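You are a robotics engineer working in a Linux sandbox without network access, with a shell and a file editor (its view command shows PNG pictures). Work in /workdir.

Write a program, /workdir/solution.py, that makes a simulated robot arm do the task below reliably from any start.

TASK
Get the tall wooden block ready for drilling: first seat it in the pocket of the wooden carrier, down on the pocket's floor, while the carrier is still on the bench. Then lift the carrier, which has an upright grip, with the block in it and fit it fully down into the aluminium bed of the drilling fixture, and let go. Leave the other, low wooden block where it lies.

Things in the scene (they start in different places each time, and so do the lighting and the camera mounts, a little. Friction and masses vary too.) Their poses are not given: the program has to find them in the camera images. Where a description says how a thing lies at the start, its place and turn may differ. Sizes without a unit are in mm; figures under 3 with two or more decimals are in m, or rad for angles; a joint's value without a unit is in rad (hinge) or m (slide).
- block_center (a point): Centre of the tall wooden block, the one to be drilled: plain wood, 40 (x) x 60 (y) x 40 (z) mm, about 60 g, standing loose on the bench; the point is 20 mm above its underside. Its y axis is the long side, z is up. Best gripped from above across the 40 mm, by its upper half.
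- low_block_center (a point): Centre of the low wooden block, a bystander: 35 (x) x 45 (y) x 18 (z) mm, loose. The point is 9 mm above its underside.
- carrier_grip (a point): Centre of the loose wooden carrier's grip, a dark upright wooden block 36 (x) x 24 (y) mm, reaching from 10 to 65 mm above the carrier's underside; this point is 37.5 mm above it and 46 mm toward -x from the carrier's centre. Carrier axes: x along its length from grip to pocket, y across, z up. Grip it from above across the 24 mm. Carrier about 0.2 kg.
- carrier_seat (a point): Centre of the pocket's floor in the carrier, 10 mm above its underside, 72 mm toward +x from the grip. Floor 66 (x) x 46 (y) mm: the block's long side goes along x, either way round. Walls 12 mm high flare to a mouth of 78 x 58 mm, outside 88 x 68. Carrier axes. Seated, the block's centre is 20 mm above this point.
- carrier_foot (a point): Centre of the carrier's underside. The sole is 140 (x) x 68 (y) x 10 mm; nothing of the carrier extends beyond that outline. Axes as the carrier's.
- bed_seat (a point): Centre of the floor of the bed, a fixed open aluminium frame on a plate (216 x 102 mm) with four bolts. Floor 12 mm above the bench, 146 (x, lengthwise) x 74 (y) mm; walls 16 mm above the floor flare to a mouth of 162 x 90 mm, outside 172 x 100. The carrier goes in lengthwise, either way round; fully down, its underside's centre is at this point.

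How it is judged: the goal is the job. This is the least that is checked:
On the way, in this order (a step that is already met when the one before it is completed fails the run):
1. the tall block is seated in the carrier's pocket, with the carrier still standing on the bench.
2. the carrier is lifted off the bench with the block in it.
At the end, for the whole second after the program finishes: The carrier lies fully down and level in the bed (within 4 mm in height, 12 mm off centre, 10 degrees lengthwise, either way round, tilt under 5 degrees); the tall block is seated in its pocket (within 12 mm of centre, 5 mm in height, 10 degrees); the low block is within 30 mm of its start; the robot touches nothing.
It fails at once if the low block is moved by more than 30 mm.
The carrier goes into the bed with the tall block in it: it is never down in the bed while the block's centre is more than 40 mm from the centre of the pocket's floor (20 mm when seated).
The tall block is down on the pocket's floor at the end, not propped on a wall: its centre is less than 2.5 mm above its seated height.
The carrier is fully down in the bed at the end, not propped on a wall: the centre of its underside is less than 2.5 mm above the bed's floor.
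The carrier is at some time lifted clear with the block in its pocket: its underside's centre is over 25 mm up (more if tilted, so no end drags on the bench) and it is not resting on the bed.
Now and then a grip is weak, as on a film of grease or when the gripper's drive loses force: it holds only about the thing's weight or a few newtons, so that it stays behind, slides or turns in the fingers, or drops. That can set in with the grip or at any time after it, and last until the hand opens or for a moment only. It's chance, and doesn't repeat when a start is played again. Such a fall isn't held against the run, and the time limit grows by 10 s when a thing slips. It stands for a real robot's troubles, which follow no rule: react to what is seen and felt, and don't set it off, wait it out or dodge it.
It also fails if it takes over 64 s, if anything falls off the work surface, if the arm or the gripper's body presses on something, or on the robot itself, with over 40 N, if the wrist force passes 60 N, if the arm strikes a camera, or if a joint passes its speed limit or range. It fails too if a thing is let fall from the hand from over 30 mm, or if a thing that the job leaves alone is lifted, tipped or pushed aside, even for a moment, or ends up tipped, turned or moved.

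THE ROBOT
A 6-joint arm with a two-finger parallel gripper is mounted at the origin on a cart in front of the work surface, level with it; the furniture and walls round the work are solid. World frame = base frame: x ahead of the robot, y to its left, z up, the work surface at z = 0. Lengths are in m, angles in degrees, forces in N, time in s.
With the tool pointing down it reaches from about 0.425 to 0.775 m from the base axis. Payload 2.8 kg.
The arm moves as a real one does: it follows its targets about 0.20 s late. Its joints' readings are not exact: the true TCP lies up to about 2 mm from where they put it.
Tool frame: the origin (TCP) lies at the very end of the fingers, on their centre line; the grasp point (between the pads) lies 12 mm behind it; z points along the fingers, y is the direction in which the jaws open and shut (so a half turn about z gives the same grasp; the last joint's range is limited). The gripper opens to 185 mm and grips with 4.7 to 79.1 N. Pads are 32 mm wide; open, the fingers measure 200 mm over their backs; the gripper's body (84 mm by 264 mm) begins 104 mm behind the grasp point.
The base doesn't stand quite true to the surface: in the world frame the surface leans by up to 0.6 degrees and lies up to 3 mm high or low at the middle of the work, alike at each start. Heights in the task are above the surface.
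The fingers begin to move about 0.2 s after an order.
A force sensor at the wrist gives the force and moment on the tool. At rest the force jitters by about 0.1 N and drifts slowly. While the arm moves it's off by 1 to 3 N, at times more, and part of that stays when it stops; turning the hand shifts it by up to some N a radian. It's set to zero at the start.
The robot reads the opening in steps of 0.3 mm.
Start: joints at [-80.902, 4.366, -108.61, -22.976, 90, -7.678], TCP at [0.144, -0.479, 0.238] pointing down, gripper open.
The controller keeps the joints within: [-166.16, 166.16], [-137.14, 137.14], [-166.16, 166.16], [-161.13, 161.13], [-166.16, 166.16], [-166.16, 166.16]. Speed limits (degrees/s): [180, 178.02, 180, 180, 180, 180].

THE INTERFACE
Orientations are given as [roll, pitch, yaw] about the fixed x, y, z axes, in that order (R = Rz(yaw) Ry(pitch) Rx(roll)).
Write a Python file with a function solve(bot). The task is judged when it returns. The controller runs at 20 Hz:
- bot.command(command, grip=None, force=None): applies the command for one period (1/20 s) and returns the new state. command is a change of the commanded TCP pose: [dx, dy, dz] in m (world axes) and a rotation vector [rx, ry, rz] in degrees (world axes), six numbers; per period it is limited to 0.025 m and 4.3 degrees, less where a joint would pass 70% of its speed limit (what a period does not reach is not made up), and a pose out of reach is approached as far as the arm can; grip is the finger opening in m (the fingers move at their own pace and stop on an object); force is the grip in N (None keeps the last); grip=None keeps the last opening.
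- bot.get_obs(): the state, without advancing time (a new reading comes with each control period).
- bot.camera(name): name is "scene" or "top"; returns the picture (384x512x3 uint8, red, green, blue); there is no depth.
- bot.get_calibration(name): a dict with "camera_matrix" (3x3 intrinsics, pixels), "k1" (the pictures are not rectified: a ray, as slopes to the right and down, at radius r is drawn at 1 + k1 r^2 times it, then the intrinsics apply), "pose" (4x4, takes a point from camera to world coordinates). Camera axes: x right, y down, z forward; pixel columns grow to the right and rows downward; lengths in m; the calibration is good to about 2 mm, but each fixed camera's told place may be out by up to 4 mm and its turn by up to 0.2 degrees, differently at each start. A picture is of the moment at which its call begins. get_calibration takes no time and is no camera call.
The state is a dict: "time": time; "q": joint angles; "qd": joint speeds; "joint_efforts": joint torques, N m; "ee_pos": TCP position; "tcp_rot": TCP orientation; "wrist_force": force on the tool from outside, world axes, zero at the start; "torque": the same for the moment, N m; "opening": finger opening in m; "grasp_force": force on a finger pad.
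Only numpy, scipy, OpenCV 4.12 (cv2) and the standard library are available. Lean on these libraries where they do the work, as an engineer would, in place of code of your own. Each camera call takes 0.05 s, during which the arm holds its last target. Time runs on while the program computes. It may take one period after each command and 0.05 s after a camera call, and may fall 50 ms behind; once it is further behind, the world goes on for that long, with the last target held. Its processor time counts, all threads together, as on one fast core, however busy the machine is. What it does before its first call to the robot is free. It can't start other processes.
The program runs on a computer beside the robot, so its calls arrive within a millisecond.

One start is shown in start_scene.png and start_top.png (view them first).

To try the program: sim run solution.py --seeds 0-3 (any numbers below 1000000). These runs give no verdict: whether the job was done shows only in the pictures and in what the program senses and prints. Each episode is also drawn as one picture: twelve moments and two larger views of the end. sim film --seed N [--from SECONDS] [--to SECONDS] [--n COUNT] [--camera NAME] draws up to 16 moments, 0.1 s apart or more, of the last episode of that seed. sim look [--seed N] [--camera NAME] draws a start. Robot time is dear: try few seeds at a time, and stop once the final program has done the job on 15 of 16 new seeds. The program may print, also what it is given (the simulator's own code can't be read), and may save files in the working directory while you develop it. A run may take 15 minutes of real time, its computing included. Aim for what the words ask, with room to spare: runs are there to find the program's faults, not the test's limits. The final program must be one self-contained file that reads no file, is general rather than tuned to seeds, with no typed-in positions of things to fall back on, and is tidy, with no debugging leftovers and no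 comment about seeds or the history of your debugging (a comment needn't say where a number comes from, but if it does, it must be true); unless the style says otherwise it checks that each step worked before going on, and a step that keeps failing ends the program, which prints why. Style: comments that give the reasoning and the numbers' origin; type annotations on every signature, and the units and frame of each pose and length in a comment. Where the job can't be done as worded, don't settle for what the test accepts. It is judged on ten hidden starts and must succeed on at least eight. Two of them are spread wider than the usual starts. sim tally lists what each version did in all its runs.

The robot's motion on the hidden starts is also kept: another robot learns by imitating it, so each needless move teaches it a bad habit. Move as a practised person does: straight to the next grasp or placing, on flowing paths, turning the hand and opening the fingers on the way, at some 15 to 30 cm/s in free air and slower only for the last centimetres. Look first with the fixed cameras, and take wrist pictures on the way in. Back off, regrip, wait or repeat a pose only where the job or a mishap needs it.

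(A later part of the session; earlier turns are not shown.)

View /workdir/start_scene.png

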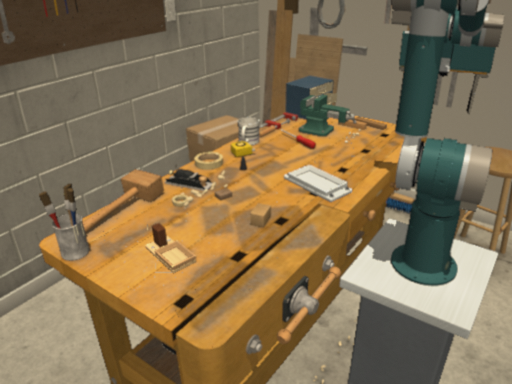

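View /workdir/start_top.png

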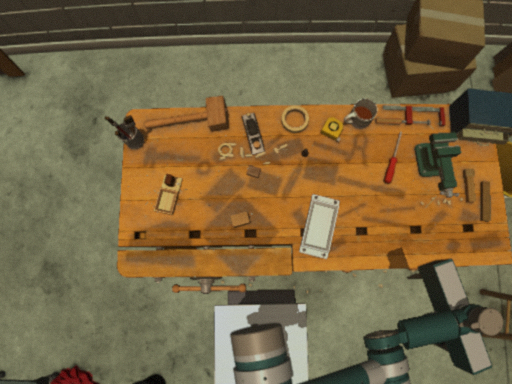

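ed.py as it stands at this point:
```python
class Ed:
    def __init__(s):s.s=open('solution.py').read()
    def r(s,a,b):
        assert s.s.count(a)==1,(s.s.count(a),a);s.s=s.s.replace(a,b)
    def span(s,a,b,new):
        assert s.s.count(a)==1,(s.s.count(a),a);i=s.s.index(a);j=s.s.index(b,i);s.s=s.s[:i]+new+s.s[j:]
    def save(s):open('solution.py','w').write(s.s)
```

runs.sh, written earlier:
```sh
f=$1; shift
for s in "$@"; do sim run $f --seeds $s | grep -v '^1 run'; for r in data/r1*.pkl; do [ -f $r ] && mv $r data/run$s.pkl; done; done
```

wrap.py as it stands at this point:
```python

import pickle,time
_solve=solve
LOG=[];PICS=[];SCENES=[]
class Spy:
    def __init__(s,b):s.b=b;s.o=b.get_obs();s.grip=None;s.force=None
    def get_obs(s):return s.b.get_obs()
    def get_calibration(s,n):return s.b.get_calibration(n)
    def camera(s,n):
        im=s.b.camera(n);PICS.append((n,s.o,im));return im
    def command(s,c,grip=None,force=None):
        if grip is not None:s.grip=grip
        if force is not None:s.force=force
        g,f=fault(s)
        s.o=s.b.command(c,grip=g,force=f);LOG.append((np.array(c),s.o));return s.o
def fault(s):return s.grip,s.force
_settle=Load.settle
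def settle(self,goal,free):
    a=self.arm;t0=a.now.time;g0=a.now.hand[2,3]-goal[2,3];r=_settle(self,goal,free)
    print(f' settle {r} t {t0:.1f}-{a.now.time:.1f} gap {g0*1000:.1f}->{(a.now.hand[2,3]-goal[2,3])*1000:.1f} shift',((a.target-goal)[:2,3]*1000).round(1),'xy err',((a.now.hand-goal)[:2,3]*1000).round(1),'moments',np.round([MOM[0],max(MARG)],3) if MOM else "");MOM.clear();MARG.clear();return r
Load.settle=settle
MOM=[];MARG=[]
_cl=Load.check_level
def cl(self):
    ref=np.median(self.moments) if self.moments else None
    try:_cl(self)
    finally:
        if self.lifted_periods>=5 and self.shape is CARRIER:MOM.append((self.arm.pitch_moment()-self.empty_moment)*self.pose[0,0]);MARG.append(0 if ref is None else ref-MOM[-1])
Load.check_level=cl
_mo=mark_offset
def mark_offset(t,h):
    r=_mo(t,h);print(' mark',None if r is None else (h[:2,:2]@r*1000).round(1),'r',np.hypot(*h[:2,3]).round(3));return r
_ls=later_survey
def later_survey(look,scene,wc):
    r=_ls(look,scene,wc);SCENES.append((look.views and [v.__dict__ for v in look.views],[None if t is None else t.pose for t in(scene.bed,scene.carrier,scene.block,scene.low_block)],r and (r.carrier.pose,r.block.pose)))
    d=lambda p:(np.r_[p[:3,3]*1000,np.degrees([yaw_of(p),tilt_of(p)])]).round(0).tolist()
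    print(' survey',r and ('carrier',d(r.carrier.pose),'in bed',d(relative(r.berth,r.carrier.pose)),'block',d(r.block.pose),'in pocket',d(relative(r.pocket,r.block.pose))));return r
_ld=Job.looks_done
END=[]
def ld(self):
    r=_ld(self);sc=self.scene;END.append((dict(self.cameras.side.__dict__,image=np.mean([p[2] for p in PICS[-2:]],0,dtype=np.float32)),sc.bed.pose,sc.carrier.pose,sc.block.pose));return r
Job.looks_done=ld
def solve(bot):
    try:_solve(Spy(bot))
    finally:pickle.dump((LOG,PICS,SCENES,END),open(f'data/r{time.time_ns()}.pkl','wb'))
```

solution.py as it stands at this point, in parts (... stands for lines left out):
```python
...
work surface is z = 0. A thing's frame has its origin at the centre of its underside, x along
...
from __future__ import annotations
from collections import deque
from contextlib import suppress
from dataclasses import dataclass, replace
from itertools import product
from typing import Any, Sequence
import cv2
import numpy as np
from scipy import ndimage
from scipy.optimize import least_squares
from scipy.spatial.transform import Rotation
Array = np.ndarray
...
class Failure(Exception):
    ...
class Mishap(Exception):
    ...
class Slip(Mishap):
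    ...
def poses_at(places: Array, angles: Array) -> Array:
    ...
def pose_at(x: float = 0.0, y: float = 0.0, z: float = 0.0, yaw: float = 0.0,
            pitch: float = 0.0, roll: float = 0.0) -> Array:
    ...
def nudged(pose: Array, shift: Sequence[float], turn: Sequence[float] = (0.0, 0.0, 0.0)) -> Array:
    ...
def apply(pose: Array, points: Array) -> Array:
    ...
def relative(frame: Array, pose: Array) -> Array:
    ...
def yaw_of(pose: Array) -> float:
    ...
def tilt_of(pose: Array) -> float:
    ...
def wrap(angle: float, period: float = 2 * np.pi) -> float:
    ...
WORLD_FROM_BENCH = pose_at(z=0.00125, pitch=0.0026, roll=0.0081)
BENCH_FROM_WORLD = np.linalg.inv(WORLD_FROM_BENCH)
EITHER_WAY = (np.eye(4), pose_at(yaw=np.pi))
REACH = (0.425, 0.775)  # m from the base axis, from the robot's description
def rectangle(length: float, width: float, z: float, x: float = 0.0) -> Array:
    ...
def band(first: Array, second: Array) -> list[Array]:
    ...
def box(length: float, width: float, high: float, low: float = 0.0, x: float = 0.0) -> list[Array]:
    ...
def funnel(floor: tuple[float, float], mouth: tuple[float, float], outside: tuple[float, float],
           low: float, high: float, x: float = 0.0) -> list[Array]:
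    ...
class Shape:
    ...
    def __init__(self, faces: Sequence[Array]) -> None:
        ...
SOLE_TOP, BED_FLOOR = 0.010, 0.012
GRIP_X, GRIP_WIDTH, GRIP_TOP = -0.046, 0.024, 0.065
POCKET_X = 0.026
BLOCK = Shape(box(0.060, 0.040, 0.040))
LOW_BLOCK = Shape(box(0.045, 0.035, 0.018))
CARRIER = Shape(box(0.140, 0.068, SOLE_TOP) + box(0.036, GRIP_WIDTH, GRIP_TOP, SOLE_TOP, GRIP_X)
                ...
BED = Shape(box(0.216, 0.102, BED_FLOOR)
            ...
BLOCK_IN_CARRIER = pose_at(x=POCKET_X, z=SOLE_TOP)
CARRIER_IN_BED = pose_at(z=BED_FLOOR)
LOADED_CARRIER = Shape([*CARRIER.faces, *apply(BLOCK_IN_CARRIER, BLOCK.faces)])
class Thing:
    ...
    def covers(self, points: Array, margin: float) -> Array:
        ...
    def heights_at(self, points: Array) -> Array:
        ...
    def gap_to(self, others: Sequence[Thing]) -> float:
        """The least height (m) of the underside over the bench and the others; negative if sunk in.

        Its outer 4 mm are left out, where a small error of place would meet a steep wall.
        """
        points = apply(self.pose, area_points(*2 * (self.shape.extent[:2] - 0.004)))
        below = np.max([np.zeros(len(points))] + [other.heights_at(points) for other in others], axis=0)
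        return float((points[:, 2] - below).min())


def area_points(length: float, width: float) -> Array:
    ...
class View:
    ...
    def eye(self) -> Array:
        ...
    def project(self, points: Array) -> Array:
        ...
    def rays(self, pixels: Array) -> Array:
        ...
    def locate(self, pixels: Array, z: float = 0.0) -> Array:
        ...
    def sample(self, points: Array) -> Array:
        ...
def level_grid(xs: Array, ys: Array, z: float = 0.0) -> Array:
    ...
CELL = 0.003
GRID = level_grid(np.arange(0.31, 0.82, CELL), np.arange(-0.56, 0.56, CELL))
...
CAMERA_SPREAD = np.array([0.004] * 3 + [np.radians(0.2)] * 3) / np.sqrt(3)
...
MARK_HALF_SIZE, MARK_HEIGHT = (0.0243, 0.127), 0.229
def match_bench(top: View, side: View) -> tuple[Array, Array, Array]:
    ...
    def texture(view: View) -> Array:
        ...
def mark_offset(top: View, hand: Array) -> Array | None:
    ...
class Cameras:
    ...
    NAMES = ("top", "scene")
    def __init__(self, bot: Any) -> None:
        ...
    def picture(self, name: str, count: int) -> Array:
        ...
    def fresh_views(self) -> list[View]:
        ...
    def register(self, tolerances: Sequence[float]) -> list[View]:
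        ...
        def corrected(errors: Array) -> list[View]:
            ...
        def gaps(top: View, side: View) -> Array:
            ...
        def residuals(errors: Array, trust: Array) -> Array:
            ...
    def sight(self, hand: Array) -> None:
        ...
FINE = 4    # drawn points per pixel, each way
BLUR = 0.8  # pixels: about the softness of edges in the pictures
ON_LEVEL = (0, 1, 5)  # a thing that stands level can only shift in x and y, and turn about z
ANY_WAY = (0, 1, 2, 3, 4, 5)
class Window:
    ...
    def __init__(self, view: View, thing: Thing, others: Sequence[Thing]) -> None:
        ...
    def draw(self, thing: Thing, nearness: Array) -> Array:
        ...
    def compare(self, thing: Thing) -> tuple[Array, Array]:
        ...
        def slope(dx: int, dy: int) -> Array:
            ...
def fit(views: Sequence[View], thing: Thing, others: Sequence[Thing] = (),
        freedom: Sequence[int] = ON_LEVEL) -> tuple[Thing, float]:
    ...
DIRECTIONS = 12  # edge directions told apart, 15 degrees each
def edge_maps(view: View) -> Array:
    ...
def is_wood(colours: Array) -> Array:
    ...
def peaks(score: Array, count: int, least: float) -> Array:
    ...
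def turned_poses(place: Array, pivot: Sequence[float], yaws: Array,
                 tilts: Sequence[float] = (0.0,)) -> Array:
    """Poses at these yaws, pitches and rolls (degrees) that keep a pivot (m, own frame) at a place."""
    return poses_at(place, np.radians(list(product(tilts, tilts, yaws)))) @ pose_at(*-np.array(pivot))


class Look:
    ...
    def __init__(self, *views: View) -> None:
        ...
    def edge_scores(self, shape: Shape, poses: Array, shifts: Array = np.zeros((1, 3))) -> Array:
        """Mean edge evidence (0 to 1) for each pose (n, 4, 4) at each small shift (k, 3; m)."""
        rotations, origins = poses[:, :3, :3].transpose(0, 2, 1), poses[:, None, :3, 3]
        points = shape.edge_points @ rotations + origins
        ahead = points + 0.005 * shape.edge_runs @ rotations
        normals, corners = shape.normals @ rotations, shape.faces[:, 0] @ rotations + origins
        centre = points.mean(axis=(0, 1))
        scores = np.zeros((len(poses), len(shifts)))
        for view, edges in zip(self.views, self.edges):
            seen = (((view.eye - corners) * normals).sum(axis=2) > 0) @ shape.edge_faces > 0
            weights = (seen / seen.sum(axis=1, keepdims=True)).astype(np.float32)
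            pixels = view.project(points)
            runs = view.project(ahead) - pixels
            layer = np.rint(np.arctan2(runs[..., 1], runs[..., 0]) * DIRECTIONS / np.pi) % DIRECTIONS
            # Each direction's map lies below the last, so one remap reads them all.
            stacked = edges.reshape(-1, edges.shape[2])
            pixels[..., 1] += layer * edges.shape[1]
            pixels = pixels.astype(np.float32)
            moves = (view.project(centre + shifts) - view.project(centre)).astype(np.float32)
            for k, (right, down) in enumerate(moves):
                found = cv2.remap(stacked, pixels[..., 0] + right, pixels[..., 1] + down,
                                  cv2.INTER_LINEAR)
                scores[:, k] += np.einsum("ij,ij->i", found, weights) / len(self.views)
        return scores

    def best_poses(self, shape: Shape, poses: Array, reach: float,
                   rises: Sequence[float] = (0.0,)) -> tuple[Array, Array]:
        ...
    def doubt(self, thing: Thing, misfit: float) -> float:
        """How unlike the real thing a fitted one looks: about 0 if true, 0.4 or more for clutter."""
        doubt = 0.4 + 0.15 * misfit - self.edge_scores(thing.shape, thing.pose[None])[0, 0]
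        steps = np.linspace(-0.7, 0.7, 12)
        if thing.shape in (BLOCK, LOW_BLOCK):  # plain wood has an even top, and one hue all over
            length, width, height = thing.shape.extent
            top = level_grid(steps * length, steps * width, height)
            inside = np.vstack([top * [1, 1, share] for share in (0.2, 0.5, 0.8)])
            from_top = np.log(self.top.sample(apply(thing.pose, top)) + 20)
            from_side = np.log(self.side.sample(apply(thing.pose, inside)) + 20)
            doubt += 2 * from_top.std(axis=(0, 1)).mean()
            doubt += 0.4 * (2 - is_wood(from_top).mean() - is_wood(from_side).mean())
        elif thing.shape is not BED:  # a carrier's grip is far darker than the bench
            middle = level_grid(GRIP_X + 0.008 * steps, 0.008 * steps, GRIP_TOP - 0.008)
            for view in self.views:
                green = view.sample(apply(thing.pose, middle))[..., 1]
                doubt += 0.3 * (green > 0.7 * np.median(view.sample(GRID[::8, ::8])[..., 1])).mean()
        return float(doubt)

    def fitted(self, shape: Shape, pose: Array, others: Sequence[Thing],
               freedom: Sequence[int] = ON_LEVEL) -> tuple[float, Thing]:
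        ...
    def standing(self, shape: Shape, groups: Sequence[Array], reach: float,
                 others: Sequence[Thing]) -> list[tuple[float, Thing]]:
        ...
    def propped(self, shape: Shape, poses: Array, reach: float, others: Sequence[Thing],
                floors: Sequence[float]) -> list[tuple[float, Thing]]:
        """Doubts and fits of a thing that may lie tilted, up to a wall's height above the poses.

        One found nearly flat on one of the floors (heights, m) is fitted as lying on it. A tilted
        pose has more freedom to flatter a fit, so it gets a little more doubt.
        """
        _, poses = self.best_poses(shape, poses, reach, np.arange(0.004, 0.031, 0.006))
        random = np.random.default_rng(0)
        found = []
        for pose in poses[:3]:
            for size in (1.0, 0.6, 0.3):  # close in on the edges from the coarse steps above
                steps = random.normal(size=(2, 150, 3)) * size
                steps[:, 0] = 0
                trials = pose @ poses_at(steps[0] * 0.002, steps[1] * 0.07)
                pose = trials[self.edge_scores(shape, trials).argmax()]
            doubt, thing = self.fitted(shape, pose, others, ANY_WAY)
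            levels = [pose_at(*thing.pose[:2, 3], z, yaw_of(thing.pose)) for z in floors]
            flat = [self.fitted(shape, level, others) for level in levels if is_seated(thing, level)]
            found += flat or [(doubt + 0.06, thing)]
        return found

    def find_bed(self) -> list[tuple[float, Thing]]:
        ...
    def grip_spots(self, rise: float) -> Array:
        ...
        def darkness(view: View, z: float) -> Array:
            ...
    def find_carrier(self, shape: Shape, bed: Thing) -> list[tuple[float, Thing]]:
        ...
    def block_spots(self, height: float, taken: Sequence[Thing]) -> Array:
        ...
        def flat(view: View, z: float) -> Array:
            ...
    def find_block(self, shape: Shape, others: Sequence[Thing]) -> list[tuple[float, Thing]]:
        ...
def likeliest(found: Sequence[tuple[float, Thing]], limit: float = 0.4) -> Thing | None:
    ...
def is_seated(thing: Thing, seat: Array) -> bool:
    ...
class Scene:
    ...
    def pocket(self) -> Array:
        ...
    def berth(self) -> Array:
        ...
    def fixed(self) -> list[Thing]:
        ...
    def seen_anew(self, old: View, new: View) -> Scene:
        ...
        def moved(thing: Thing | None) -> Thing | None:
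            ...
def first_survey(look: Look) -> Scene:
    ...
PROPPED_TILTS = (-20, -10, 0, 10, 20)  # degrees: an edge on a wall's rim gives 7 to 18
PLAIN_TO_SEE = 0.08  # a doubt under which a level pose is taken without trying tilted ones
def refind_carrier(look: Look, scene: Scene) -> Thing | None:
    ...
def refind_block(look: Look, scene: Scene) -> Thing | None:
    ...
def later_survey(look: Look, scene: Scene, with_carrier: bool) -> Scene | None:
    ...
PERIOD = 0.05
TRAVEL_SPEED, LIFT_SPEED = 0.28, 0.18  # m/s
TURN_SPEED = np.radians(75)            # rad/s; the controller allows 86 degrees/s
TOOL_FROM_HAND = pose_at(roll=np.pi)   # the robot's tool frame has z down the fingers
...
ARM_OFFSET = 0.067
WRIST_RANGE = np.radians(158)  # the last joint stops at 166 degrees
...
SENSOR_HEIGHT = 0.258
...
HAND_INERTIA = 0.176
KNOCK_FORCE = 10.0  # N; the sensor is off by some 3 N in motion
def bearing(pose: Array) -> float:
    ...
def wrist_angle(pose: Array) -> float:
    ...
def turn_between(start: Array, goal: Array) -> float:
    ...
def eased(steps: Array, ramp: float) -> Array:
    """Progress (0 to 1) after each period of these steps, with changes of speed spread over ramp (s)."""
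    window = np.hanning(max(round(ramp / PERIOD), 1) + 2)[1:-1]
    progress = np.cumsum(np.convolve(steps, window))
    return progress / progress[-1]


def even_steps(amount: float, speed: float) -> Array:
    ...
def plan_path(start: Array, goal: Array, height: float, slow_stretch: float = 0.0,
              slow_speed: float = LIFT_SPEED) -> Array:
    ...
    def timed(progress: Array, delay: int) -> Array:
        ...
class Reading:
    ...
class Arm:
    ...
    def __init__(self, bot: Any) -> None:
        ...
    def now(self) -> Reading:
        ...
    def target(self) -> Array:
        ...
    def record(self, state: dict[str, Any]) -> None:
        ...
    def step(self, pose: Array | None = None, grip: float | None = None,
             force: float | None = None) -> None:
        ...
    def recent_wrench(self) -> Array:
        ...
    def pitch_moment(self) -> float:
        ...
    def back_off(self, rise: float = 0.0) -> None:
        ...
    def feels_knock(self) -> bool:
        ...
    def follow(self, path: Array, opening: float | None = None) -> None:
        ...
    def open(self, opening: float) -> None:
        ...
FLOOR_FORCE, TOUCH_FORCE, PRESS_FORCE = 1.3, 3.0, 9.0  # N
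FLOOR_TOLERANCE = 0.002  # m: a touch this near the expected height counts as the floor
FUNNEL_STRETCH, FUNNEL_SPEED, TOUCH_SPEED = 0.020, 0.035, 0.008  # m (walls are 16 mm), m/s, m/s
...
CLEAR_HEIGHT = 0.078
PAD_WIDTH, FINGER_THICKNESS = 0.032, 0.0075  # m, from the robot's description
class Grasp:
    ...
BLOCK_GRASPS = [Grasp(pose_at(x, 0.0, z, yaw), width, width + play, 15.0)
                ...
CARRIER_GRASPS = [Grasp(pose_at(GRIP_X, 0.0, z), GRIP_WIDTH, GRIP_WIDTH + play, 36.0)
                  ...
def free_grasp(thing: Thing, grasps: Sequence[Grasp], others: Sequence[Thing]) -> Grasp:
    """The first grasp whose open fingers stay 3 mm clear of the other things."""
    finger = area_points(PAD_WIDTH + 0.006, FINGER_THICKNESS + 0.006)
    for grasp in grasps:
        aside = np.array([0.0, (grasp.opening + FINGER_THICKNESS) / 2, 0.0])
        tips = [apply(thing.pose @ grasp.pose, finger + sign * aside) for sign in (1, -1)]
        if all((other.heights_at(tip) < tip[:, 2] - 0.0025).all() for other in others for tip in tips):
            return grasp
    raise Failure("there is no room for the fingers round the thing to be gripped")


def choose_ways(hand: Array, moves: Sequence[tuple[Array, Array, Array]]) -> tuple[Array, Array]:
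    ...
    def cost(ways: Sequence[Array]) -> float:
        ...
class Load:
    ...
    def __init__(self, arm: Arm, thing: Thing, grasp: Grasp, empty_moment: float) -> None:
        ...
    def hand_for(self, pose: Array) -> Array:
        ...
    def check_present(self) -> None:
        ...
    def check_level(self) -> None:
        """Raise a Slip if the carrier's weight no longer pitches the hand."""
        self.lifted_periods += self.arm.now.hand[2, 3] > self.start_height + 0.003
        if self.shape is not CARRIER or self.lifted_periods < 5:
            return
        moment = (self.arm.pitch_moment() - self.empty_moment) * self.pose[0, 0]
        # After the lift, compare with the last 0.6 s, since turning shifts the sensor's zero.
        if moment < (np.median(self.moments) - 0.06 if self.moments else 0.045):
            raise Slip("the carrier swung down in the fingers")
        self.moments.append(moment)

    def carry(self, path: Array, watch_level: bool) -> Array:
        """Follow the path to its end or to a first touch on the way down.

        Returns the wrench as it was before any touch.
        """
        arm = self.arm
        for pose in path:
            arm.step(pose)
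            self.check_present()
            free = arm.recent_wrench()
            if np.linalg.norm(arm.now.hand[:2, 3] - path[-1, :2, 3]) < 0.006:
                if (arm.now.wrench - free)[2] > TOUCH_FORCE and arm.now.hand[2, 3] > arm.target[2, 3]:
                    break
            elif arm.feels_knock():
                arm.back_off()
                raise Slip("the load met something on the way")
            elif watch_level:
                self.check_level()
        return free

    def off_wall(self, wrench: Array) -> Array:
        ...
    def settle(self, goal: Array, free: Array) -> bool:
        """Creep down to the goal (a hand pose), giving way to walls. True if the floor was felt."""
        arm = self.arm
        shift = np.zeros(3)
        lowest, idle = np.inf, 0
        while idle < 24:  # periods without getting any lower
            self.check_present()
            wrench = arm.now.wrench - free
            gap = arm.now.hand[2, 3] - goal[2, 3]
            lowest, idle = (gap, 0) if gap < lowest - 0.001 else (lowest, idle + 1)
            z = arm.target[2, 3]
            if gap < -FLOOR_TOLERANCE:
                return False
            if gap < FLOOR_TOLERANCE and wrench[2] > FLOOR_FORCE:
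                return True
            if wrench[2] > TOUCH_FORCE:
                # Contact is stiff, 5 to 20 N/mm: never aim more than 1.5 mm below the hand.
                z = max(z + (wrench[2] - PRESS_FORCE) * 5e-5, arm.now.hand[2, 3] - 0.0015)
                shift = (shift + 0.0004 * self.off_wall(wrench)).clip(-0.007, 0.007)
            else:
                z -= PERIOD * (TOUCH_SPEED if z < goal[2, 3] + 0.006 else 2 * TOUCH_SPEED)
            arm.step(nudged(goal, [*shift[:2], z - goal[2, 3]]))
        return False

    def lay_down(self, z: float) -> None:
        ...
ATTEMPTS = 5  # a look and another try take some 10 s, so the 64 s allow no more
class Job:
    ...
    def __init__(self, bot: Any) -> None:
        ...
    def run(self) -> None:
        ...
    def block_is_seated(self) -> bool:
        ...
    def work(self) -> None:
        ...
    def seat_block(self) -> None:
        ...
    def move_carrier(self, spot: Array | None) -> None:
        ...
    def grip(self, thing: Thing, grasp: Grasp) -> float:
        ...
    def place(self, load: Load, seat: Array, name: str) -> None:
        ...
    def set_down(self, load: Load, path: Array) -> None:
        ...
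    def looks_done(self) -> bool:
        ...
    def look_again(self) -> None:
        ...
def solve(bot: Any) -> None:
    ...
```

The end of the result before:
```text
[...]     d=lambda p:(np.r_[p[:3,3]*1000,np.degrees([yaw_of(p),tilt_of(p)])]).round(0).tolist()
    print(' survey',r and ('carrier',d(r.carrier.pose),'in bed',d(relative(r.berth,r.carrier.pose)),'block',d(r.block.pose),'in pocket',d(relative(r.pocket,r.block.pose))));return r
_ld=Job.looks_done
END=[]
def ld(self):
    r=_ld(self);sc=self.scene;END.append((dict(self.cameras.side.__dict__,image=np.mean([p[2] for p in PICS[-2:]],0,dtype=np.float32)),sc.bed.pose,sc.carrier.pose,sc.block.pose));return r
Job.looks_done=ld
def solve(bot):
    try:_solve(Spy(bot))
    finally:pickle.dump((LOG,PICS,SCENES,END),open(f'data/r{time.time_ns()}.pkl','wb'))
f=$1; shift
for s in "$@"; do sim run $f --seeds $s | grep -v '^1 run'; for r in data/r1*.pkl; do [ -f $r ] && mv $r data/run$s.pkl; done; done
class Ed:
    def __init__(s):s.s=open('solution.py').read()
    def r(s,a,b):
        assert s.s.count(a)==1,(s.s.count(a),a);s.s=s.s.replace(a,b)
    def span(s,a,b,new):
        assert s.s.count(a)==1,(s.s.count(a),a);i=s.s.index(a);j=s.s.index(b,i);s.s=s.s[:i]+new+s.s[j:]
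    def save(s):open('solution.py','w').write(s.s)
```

```bash
cd /workdir && sed -n 1296,1413p solution.py; sim tally | tail -30; cat lg.py
```

```text
    def move_carrier(self, spot: Array | None) -> None:
        """Put the carrier into the bed, or at a spot (a pose) on the bench if one is given."""
        scene = self.scene
        grasp = free_grasp(scene.carrier, CARRIER_GRASPS, [scene.block, *scene.fixed])
        gripped, seat = choose_ways(self.arm.target, [
            (scene.carrier.pose, grasp.pose, scene.berth if spot is None else spot)])
        grasp, way = replace(grasp, pose=gripped), relative(scene.berth, seat)
        self.carrier_in_doubt = True
        empty_moment = self.grip(scene.carrier, grasp)
        load = Load(self.arm, self.scene.carrier, grasp, empty_moment)
        seat = self.scene.berth @ way
        self.place(load, seat, "carrier")
        self.scene = replace(self.scene, carrier=Thing(CARRIER, seat),
                             block=Thing(BLOCK, seat @ BLOCK_IN_CARRIER))
        if load.weakened:
            raise Mishap("the grip on the carrier weakened, so it may not lie as it was felt to")

    def grip(self, thing: Thing, grasp: Grasp) -> float:
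        """Go to the thing and close on it. Returns the empty hand's pitch moment (N m) there."""
        arm = self.arm
        goal = thing.pose @ grasp.pose
        error = relative(goal, arm.target)
        # From the seated block the open fingers slide straight along the carrier to its grip.
        if (thing.shape is CARRIER and abs(yaw_of(error)) < 0.05 and abs(error[1, 3]) < 0.008
                and abs(error[2, 3]) < 0.005 and abs(error[0, 3]) < 0.1):
            arm.follow(plan_path(arm.target, goal, 0.0))
        else:
            height = CLEAR_HEIGHT + self.scene.carrier.pose[2, 3]
            arm.follow(plan_path(arm.target, goal, height, 0.015, 0.08), grasp.opening)

        # The fingers start 0.2 s after the order, by when the lagging hand has arrived. That
        # wait is the time to sight the hand.
        for _ in range(4):
            arm.step(grip=0.0, force=grasp.force)
        empty_moment = arm.pitch_moment()
        before = self.cameras.top
        self.cameras.sight(arm.now.hand)
        self.scene = self.scene.seen_anew(before, self.cameras.top)
        for _ in range(15):
            arm.step()
            if arm.now.squeeze > 0.8 * grasp.force and abs(arm.now.opening - grasp.width) < 0.002:
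                arm.sag = arm.now.hand[:3, 3] - arm.commanded[:3, 3]
                return empty_moment
        gripped = arm.now
        arm.open(grasp.opening)
        raise Mishap(f"the fingers closed to {gripped.opening * 1000:.0f} mm with "
                     f"{gripped.squeeze:.0f} N, not to {grasp.width * 1000:.0f} mm with "
                     f"{grasp.force:.0f} N")

    def place(self, load: Load, seat: Array, name: str) -> None:
        """Carry the load to the seat (a pose), feel it down onto the floor and let go."""
        arm = self.arm
        goal = load.hand_for(seat)
        height = CLEAR_HEIGHT - load.pose[2, 3]
        if load.shape is BLOCK and np.linalg.norm(goal[:2, 3] - arm.target[:2, 3]) < 0.02:
            height = goal[2, 3] + FUNNEL_STRETCH  # propped in the pocket, it need only clear the rim
        path = plan_path(arm.target, goal, height, FUNNEL_STRETCH, FUNNEL_SPEED)
        try:
            if not load.settle(goal, load.carry(path, True)):
                raise Mishap(f"the {name} was not felt to reach the floor")
        except Slip:
            self.set_down(load, path)
            raise
        finally:
            arm.open(load.grasp.opening)

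    def set_down(self, load: Load, path: Array) -> None:
        """Lower a slipping load at the nearest free place on its path: the bench, or its seat."""
        arm = self.arm
        others = self.scene.fixed + ([self.scene.carrier] if load.shape is BLOCK else [])
        outline = apply(load.pose, area_points(*2 * load.shape.extent[:2]))
        places = [path[0], path[-1]] + [
            nudged(pose, [0, 0, -load.pose[2, 3] - pose[2, 3]]) for pose in path
            if not any(other.covers(apply(pose, outline), 0.02).any() for other in others)]
        goal = min(places, key=lambda pose: np.linalg.norm(pose[:2, 3] - arm.target[:2, 3]))
        with suppress(Slip):  # if it is caught on something, it has to be put down there
            above = nudged(goal, [0, 0, arm.target[2, 3] - goal[2, 3]])
            load.carry(plan_path(arm.target, above, 0.0), False)
        load.lay_down(goal[2, 3])

    def looks_done(self) -> bool:
        """Whether the side camera, which sees under the hand, finds both things in the bed.

        In the hand's shadow this shows only gross errors; the fine ones were ruled out by touch.
        Things in their seats scored 0.32 and more on average in trials.
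        """
        look = Look(replace(self.cameras.side, image=self.cameras.picture("scene", 2)))
        scores = [look.best_poses(thing.shape, thing.pose[None], 0.003)[0][0]
                  for thing in (self.scene.carrier, self.scene.block)]
        return bool(np.mean(scores) > 0.27)

    def look_again(self) -> None:
        """Swing the arm out of the cameras' way, to the right, and find the loose things anew."""
        arm = self.arm
        self.carrier_in_doubt |= bool(self.scene.carrier.covers(arm.now.hand[:3, 3], 0.06))
        # What was lost lies under the hand. A swing of 0.5 rad takes the gripper's 264 mm body
        # off a block, and 0.7 rad off the longer carrier; the start pose is clear of everything.
        near = bearing(arm.now.hand) - (0.7 if self.carrier_in_doubt else 0.5)
        for heading, height in ((near, 0.14), (bearing(self.home), self.home[2, 3])):
            aside = pose_at(yaw=max(heading - bearing(self.home), 0.0)) @ self.home
            aside = aside @ pose_at(yaw=wrist_angle(aside) - wrist_angle(arm.target))
            aside[2, 3] = height
            arm.follow(plan_path(arm.target, aside, max(CLEAR_HEIGHT + 0.03, arm.target[2, 3])))
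            scene = later_survey(Look(*self.cameras.fresh_views()), self.scene, self.carrier_in_doubt)
            if scene is not None:
                self.scene, self.carrier_in_doubt = scene, False
                return
            self.carrier_in_doubt = True
        raise Failure("the carrier or the block is not to be seen, or lies where it cannot be gripped")


def solve(bot: Any) -> None:
    """Do the job, or print why it could not be done."""
    try:
        Job(bot).run()
        print("done: the block is seated in the carrier, and the carrier is down in the bed")
    except Failure as problem:
        print(f"stopped: {problem}")
versions 1-8: 76 runs
version 9, dbg16.py: 1 runs, on seeds 16; peak wrist force 7 N, highest fall 36 mm, largest shift of a thing to be left alone 0 mm
version 10, dbg17.py: 1 runs, on seeds 17; peak wrist force 26 N, highest fall 30 mm, largest shift of a thing to be left alone 0 mm
version 11, dbg18.py: 1 runs, on seeds 18; peak wrist force 6 N, highest fall 1 mm, largest shift of a thing to be left alone 0 mm
version 12, dbg19.py: 1 runs, on seeds 19; peak wrist force 28 N, highest fall 55 mm, largest shift of a thing to be left alone 0 mm
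version 13, dbg20.py: 1 runs, on seeds 20; peak wrist force 36 N, highest fall 35 mm, largest shift of a thing to be left alone 0 mm
version 14, dbg21.py: 1 runs, on seeds 21; peak wrist force 6 N, highest fall 1 mm, largest shift of a thing to be left alone 0 mm
version 15, dbg17.py: 1 runs, on seeds 17; peak wrist force 26 N, highest fall 30 mm, largest shift of a thing to be left alone 0 mm
version 16, dbg19.py: 1 runs, on seeds 19; peak wrist force 9 N, highest fall 55 mm, largest shift of a thing to be left alone 0 mm
version 17, dbg20.py: 1 runs, on seeds 20; peak wrist force 24 N, highest fall 35 mm, largest shift of a thing to be left alone 0 mm
version 18, dbg21.py: 1 runs, on seeds 21; peak wrist force 10 N, highest fall 14 mm, largest shift of a thing to be left alone 0 mm
version 19, dbg22.py: 1 runs, on seeds 22; peak wrist force 7 N, highest fall 1 mm, largest shift of a thing to be left alone 0 mm
version 20, dbg23.py: 1 runs, on seeds 23; peak wrist force 6 N, highest fall 32 mm, largest shift of a thing to be left alone 0 mm
The program as it stands hasn't run.
import solution as S,sys
from dev import *
np.set_printoptions(precision=1)
L=pickle.load(open(f'data/run{sys.argv[1]}.pkl','rb'))[0];a,b=map(float,sys.argv[2:4]);k=int(sys.argv[4]) if len(sys.argv)>4 else 1
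for c,o in L[::k]:
    if a<=o['time']<=b:
        r,p,y=np.radians(o['tcp_rot']);h=S.BENCH_FROM_WORLD@S.pose_at(*o['ee_pos'],y,p,r)@S.TOOL_FROM_HAND
        print(f"{o['time']:.2f}",c[:3]*1000,h[:3,3]*1000,round(np.degrees(y),1),'tilt',np.degrees(h[2,:2]).round(1),'F',o['wrist_force']@h[:3,:3],'T',o['torque']@h[:3,:3]*100,round(o['opening']*1000,1),round(o['grasp_force'],1))
```

```bash
cd /workdir && cp solution.py keep/solution_before_final.py && python3 - <<'E'
from ed import Ed
e=Ed()
e.r('''            if gap < FLOOR_TOLERANCE and wrench[2] > FLOOR_FORCE:
                return True
''','''            # A touch in the upper half of the tolerance may be the foot of a wall, so it counts
            # only after half a second of giving way has got the thing no lower.
            if wrench[2] > FLOOR_FORCE and gap < FLOOR_TOLERANCE * (1.0 if idle > 10 else 0.5):
                return True
''')
e.r('''                shift = (shift + 0.0004 * self.off_wall(wrench)).clip(-0.007, 0.007)
            else:
                z -= PERIOD * (TOUCH_SPEED if z < goal[2, 3] + 0.006 else 2 * TOUCH_SPEED)
''','''                shift += 0.0004 * self.off_wall(wrench)
            else:
                z -= PERIOD * (TOUCH_SPEED if z < goal[2, 3] + 0.006 else 2 * TOUCH_SPEED)
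            if np.linalg.norm(wrench[:2]) > TOUCH_FORCE:
                shift += 6e-5 * wrench[:3]  # m/N: a sideways push of 7 N cancels the step above
            shift = shift.clip(-0.007, 0.007)  # m, about the flare of the walls
''')
e.r('''        if self.shape is not CARRIER or self.lifted_periods < 5:
            return
''','''        # The moment is read from the last seven readings, which must all come after lift-off.
        if self.shape is not CARRIER or self.lifted_periods < 7:
            return
''')
e.save()
E
sed -i 's/self.lifted_periods>=5/self.lifted_periods>=7/' wrap.py
cat solution.py wrap.py > dbg.py; bash runs.sh dbg.py 21 23 17
```

```text
seed 21: ran (15.27 s, 0.53 s of it while the program computed)
  peaks (forces smoothed over 0.04 s; joint_speed as a share of its limit): {'wrist_N': 5.89, 'joint_speed': 0.27}
  printed:
     mark [2.5 0.6] r 0.613
     settle True t 6.8-6.9 gap 1.4->-0.0 shift [0. 0.] xy err [-0.5 -0.2] moments 
     mark [ 0.4 -0.9] r 0.69
     settle True t 12.6-12.8 gap 2.4->0.0 shift [0. 0.] xy err [1.1 0.6] moments [0.125 0.027]
    done: the block is seated in the carrier, and the carrier is down in the bed
seed 21 drawn, picture: /workdir/pics/film_89_21.png
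seed 23: ran (15.92 s, 0.53 s of it while the program computed)
  peaks (forces smoothed over 0.04 s; joint_speed as a share of its limit): {'wrist_N': 8.47, 'joint_speed': 0.22}
  printed:
     mark [-2.1 -0.2] r 0.535
     settle True t 7.7-7.8 gap 1.6->-0.1 shift [0. 0.] xy err [-0.3 -0. ] moments 
     mark [-0.5 -0.9] r 0.663
     settle True t 13.0-13.5 gap 4.0->-0.1 shift [ 0. -0.] xy err [1.6 0.4] moments [0.114 0.016]
    done: the block is seated in the carrier, and the carrier is down in the bed
seed 23 drawn, picture: /workdir/pics/film_90_23.png
seed 17: ran (16.22 s, 0.38 s of it while the program computed)
  peaks (forces smoothed over 0.04 s; joint_speed as a share of its limit): {'wrist_N': 7.35, 'joint_speed': 0.55}
  printed:
     mark [-0.9  3.1] r 0.562
     settle True t 7.9-8.0 gap 1.4->-0.0 shift [0. 0.] xy err [-0.4 -0.2] moments 
     mark [ 0.5 -0.9] r 0.635
     settle True t 13.5-13.8 gap 2.6->0.1 shift [0. 0.] xy err [ 0.1 -0.1] moments [0.124 0.012]
    done: the block is seated in the carrier, and the carrier is down in the bed
seed 17 drawn, picture: /workdir/pics/film_91_17.png
```

```bash
cd /workdir && awk 'length>100{print FILENAME":"FNR": "length}' solution.py; python3 -m pyflakes solution.py 2>&1 | head; python3 - <<'E'
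import ast,re
s=open('solution.py').read();t=ast.parse(s)
for n in ast.walk(t):
    if isinstance(n,ast.FunctionDef):
        if n.returns is None or any(a.annotation is None and a.arg!='self' for a in n.args.args+([n.args.vararg] if n.args.vararg else [])):print('untyped',n.name)
names={n.name for n in ast.walk(t) if isinstance(n,(ast.FunctionDef,ast.ClassDef))}|{n.id for n in ast.walk(t) if isinstance(n,ast.Name) and n.id.isupper()}|{a.name for n in ast.walk(t) if isinstance(n,(ast.Import,ast.ImportFrom)) for a in n.names}
print([n for n in names if len(re.findall(r'\b'+n+r'\b',s))<2])
E
grep -n -i 'seed\|debug\|trial' solution.py
```

```text
solution.py:198: 104
solution.py:564: 103
solution.py:565: 102
solution.py:588: 101
solution.py:612: 101
solution.py:663: 101
solution.py:884: 105
solution.py:1083: 103
solution.py:1162: 102
solution.py:1357: 101
solution.py:1405: 102
solution.py:1410: 103
['annotations', 'numpy']
659:                trials = pose @ poses_at(steps[0] * 0.002, steps[1] * 0.07)
660:                pose = trials[self.edge_scores(shape, trials).argmax()]
1386:        Things in their seats scored 0.32 and more on average in trials.
```

```bash
cd /workdir && python3 - <<'E'
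from ed import Ed
e=Ed()
e.r('''        below = np.max([np.zeros(len(points))] + [other.heights_at(points) for other in others], axis=0)
''','''        below = np.max([np.zeros(len(points)), *(other.heights_at(points) for other in others)], 0)
''')
e.r('''Poses at these yaws, pitches and rolls (degrees) that keep a pivot (m, own frame) at a place."""
    return poses_at(place, np.radians(list(product(tilts, tilts, yaws)))) @ pose_at(*-np.array(pivot))
''','''Poses at these yaws and tilts (degrees) that keep a pivot (m, own frame) at a place (m)."""
    angles = np.radians(list(product(tilts, tilts, yaws)))
    return poses_at(place, angles) @ pose_at(*-np.array(pivot))
''')
e.r('''            layer = np.rint(np.arctan2(runs[..., 1], runs[..., 0]) * DIRECTIONS / np.pi) % DIRECTIONS
''','''            angles = np.arctan2(runs[..., 1], runs[..., 0])
            layer = np.rint(angles * DIRECTIONS / np.pi) % DIRECTIONS
''')
e.r('"""How unlike the real thing a fitted one looks: about 0 if true, 0.4 or more for clutter."""','"""How unlike the real thing a fitted one looks: near 0 if true, and higher for clutter."""')
e.r('''            flat = [self.fitted(shape, level, others) for level in levels if is_seated(thing, level)]
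''','''            flat = [self.fitted(shape, level, others)
                    for level in levels if is_seated(thing, level)]
''')
e.r('"""Progress (0 to 1) after each period of these steps, with changes of speed spread over ramp (s)."""','"""Progress (0 to 1) after each of these steps, with changes of speed spread over ramp (s)."""')
e.r('''        if all((other.heights_at(tip) < tip[:, 2] - 0.0025).all() for other in others for tip in tips):
''','''        if all((other.heights_at(tip) < tip[:, 2] - 0.0025).all()
               for other in others for tip in tips):
''')
e.r('The first grasp whose open fingers stay 3 mm clear','The first grasp whose open fingers stay about 3 mm clear')
e.r('''                if (arm.now.wrench - free)[2] > TOUCH_FORCE and arm.now.hand[2, 3] > arm.target[2, 3]:
''','''                sinking = arm.now.hand[2, 3] > arm.target[2, 3]
                if sinking and (arm.now.wrench - free)[2] > TOUCH_FORCE:
''')
e.r('''            height = goal[2, 3] + FUNNEL_STRETCH  # propped in the pocket, it need only clear the rim
''','''            height = goal[2, 3] + FUNNEL_STRETCH  # if propped in the pocket, just clear the rim
''')
e.r('''            scene = later_survey(Look(*self.cameras.fresh_views()), self.scene, self.carrier_in_doubt)
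''','''            look = Look(*self.cameras.fresh_views())
            scene = later_survey(look, self.scene, self.carrier_in_doubt)
''')
e.r('"the carrier or the block is not to be seen, or lies where it cannot be gripped"','"the carrier or the block is not to be seen, or lies so that it can\'t be used"')
e.r('''        grasp, way = replace(grasp, pose=gripped), relative(scene.berth, seat)
        self.carrier''','''        # Sighting the hand corrects the scene, so the seat is kept relative to the bed meanwhile.
        grasp, way = replace(grasp, pose=gripped), relative(scene.berth, seat)
        self.carrier''')
e.save()
E
awk 'length>100{print FILENAME":"FNR": "length}' solution.py
python3 - <<'E'
import pickle,glob,numpy as np,solution as S
for f in sorted(glob.glob('data/run*.pkl')):
    d=pickle.load(open(f,'rb'))
    if len(d)>3:
        for v,b,c,k in d[3]:
            look=S.Look(S.View(**v));print(f,np.mean([look.best_poses(s,p[None],0.003)[0][0] for s,p in((S.CARRIER,c),(S.BLOCK,k))]).round(2))
E
```

```text
solution.py:1417: 101
Traceback (most recent call last):
  File "<stdin>", line 6, in <module>
TypeError: solution.View() argument after ** must be a mapping, not numpy.ndarray
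```

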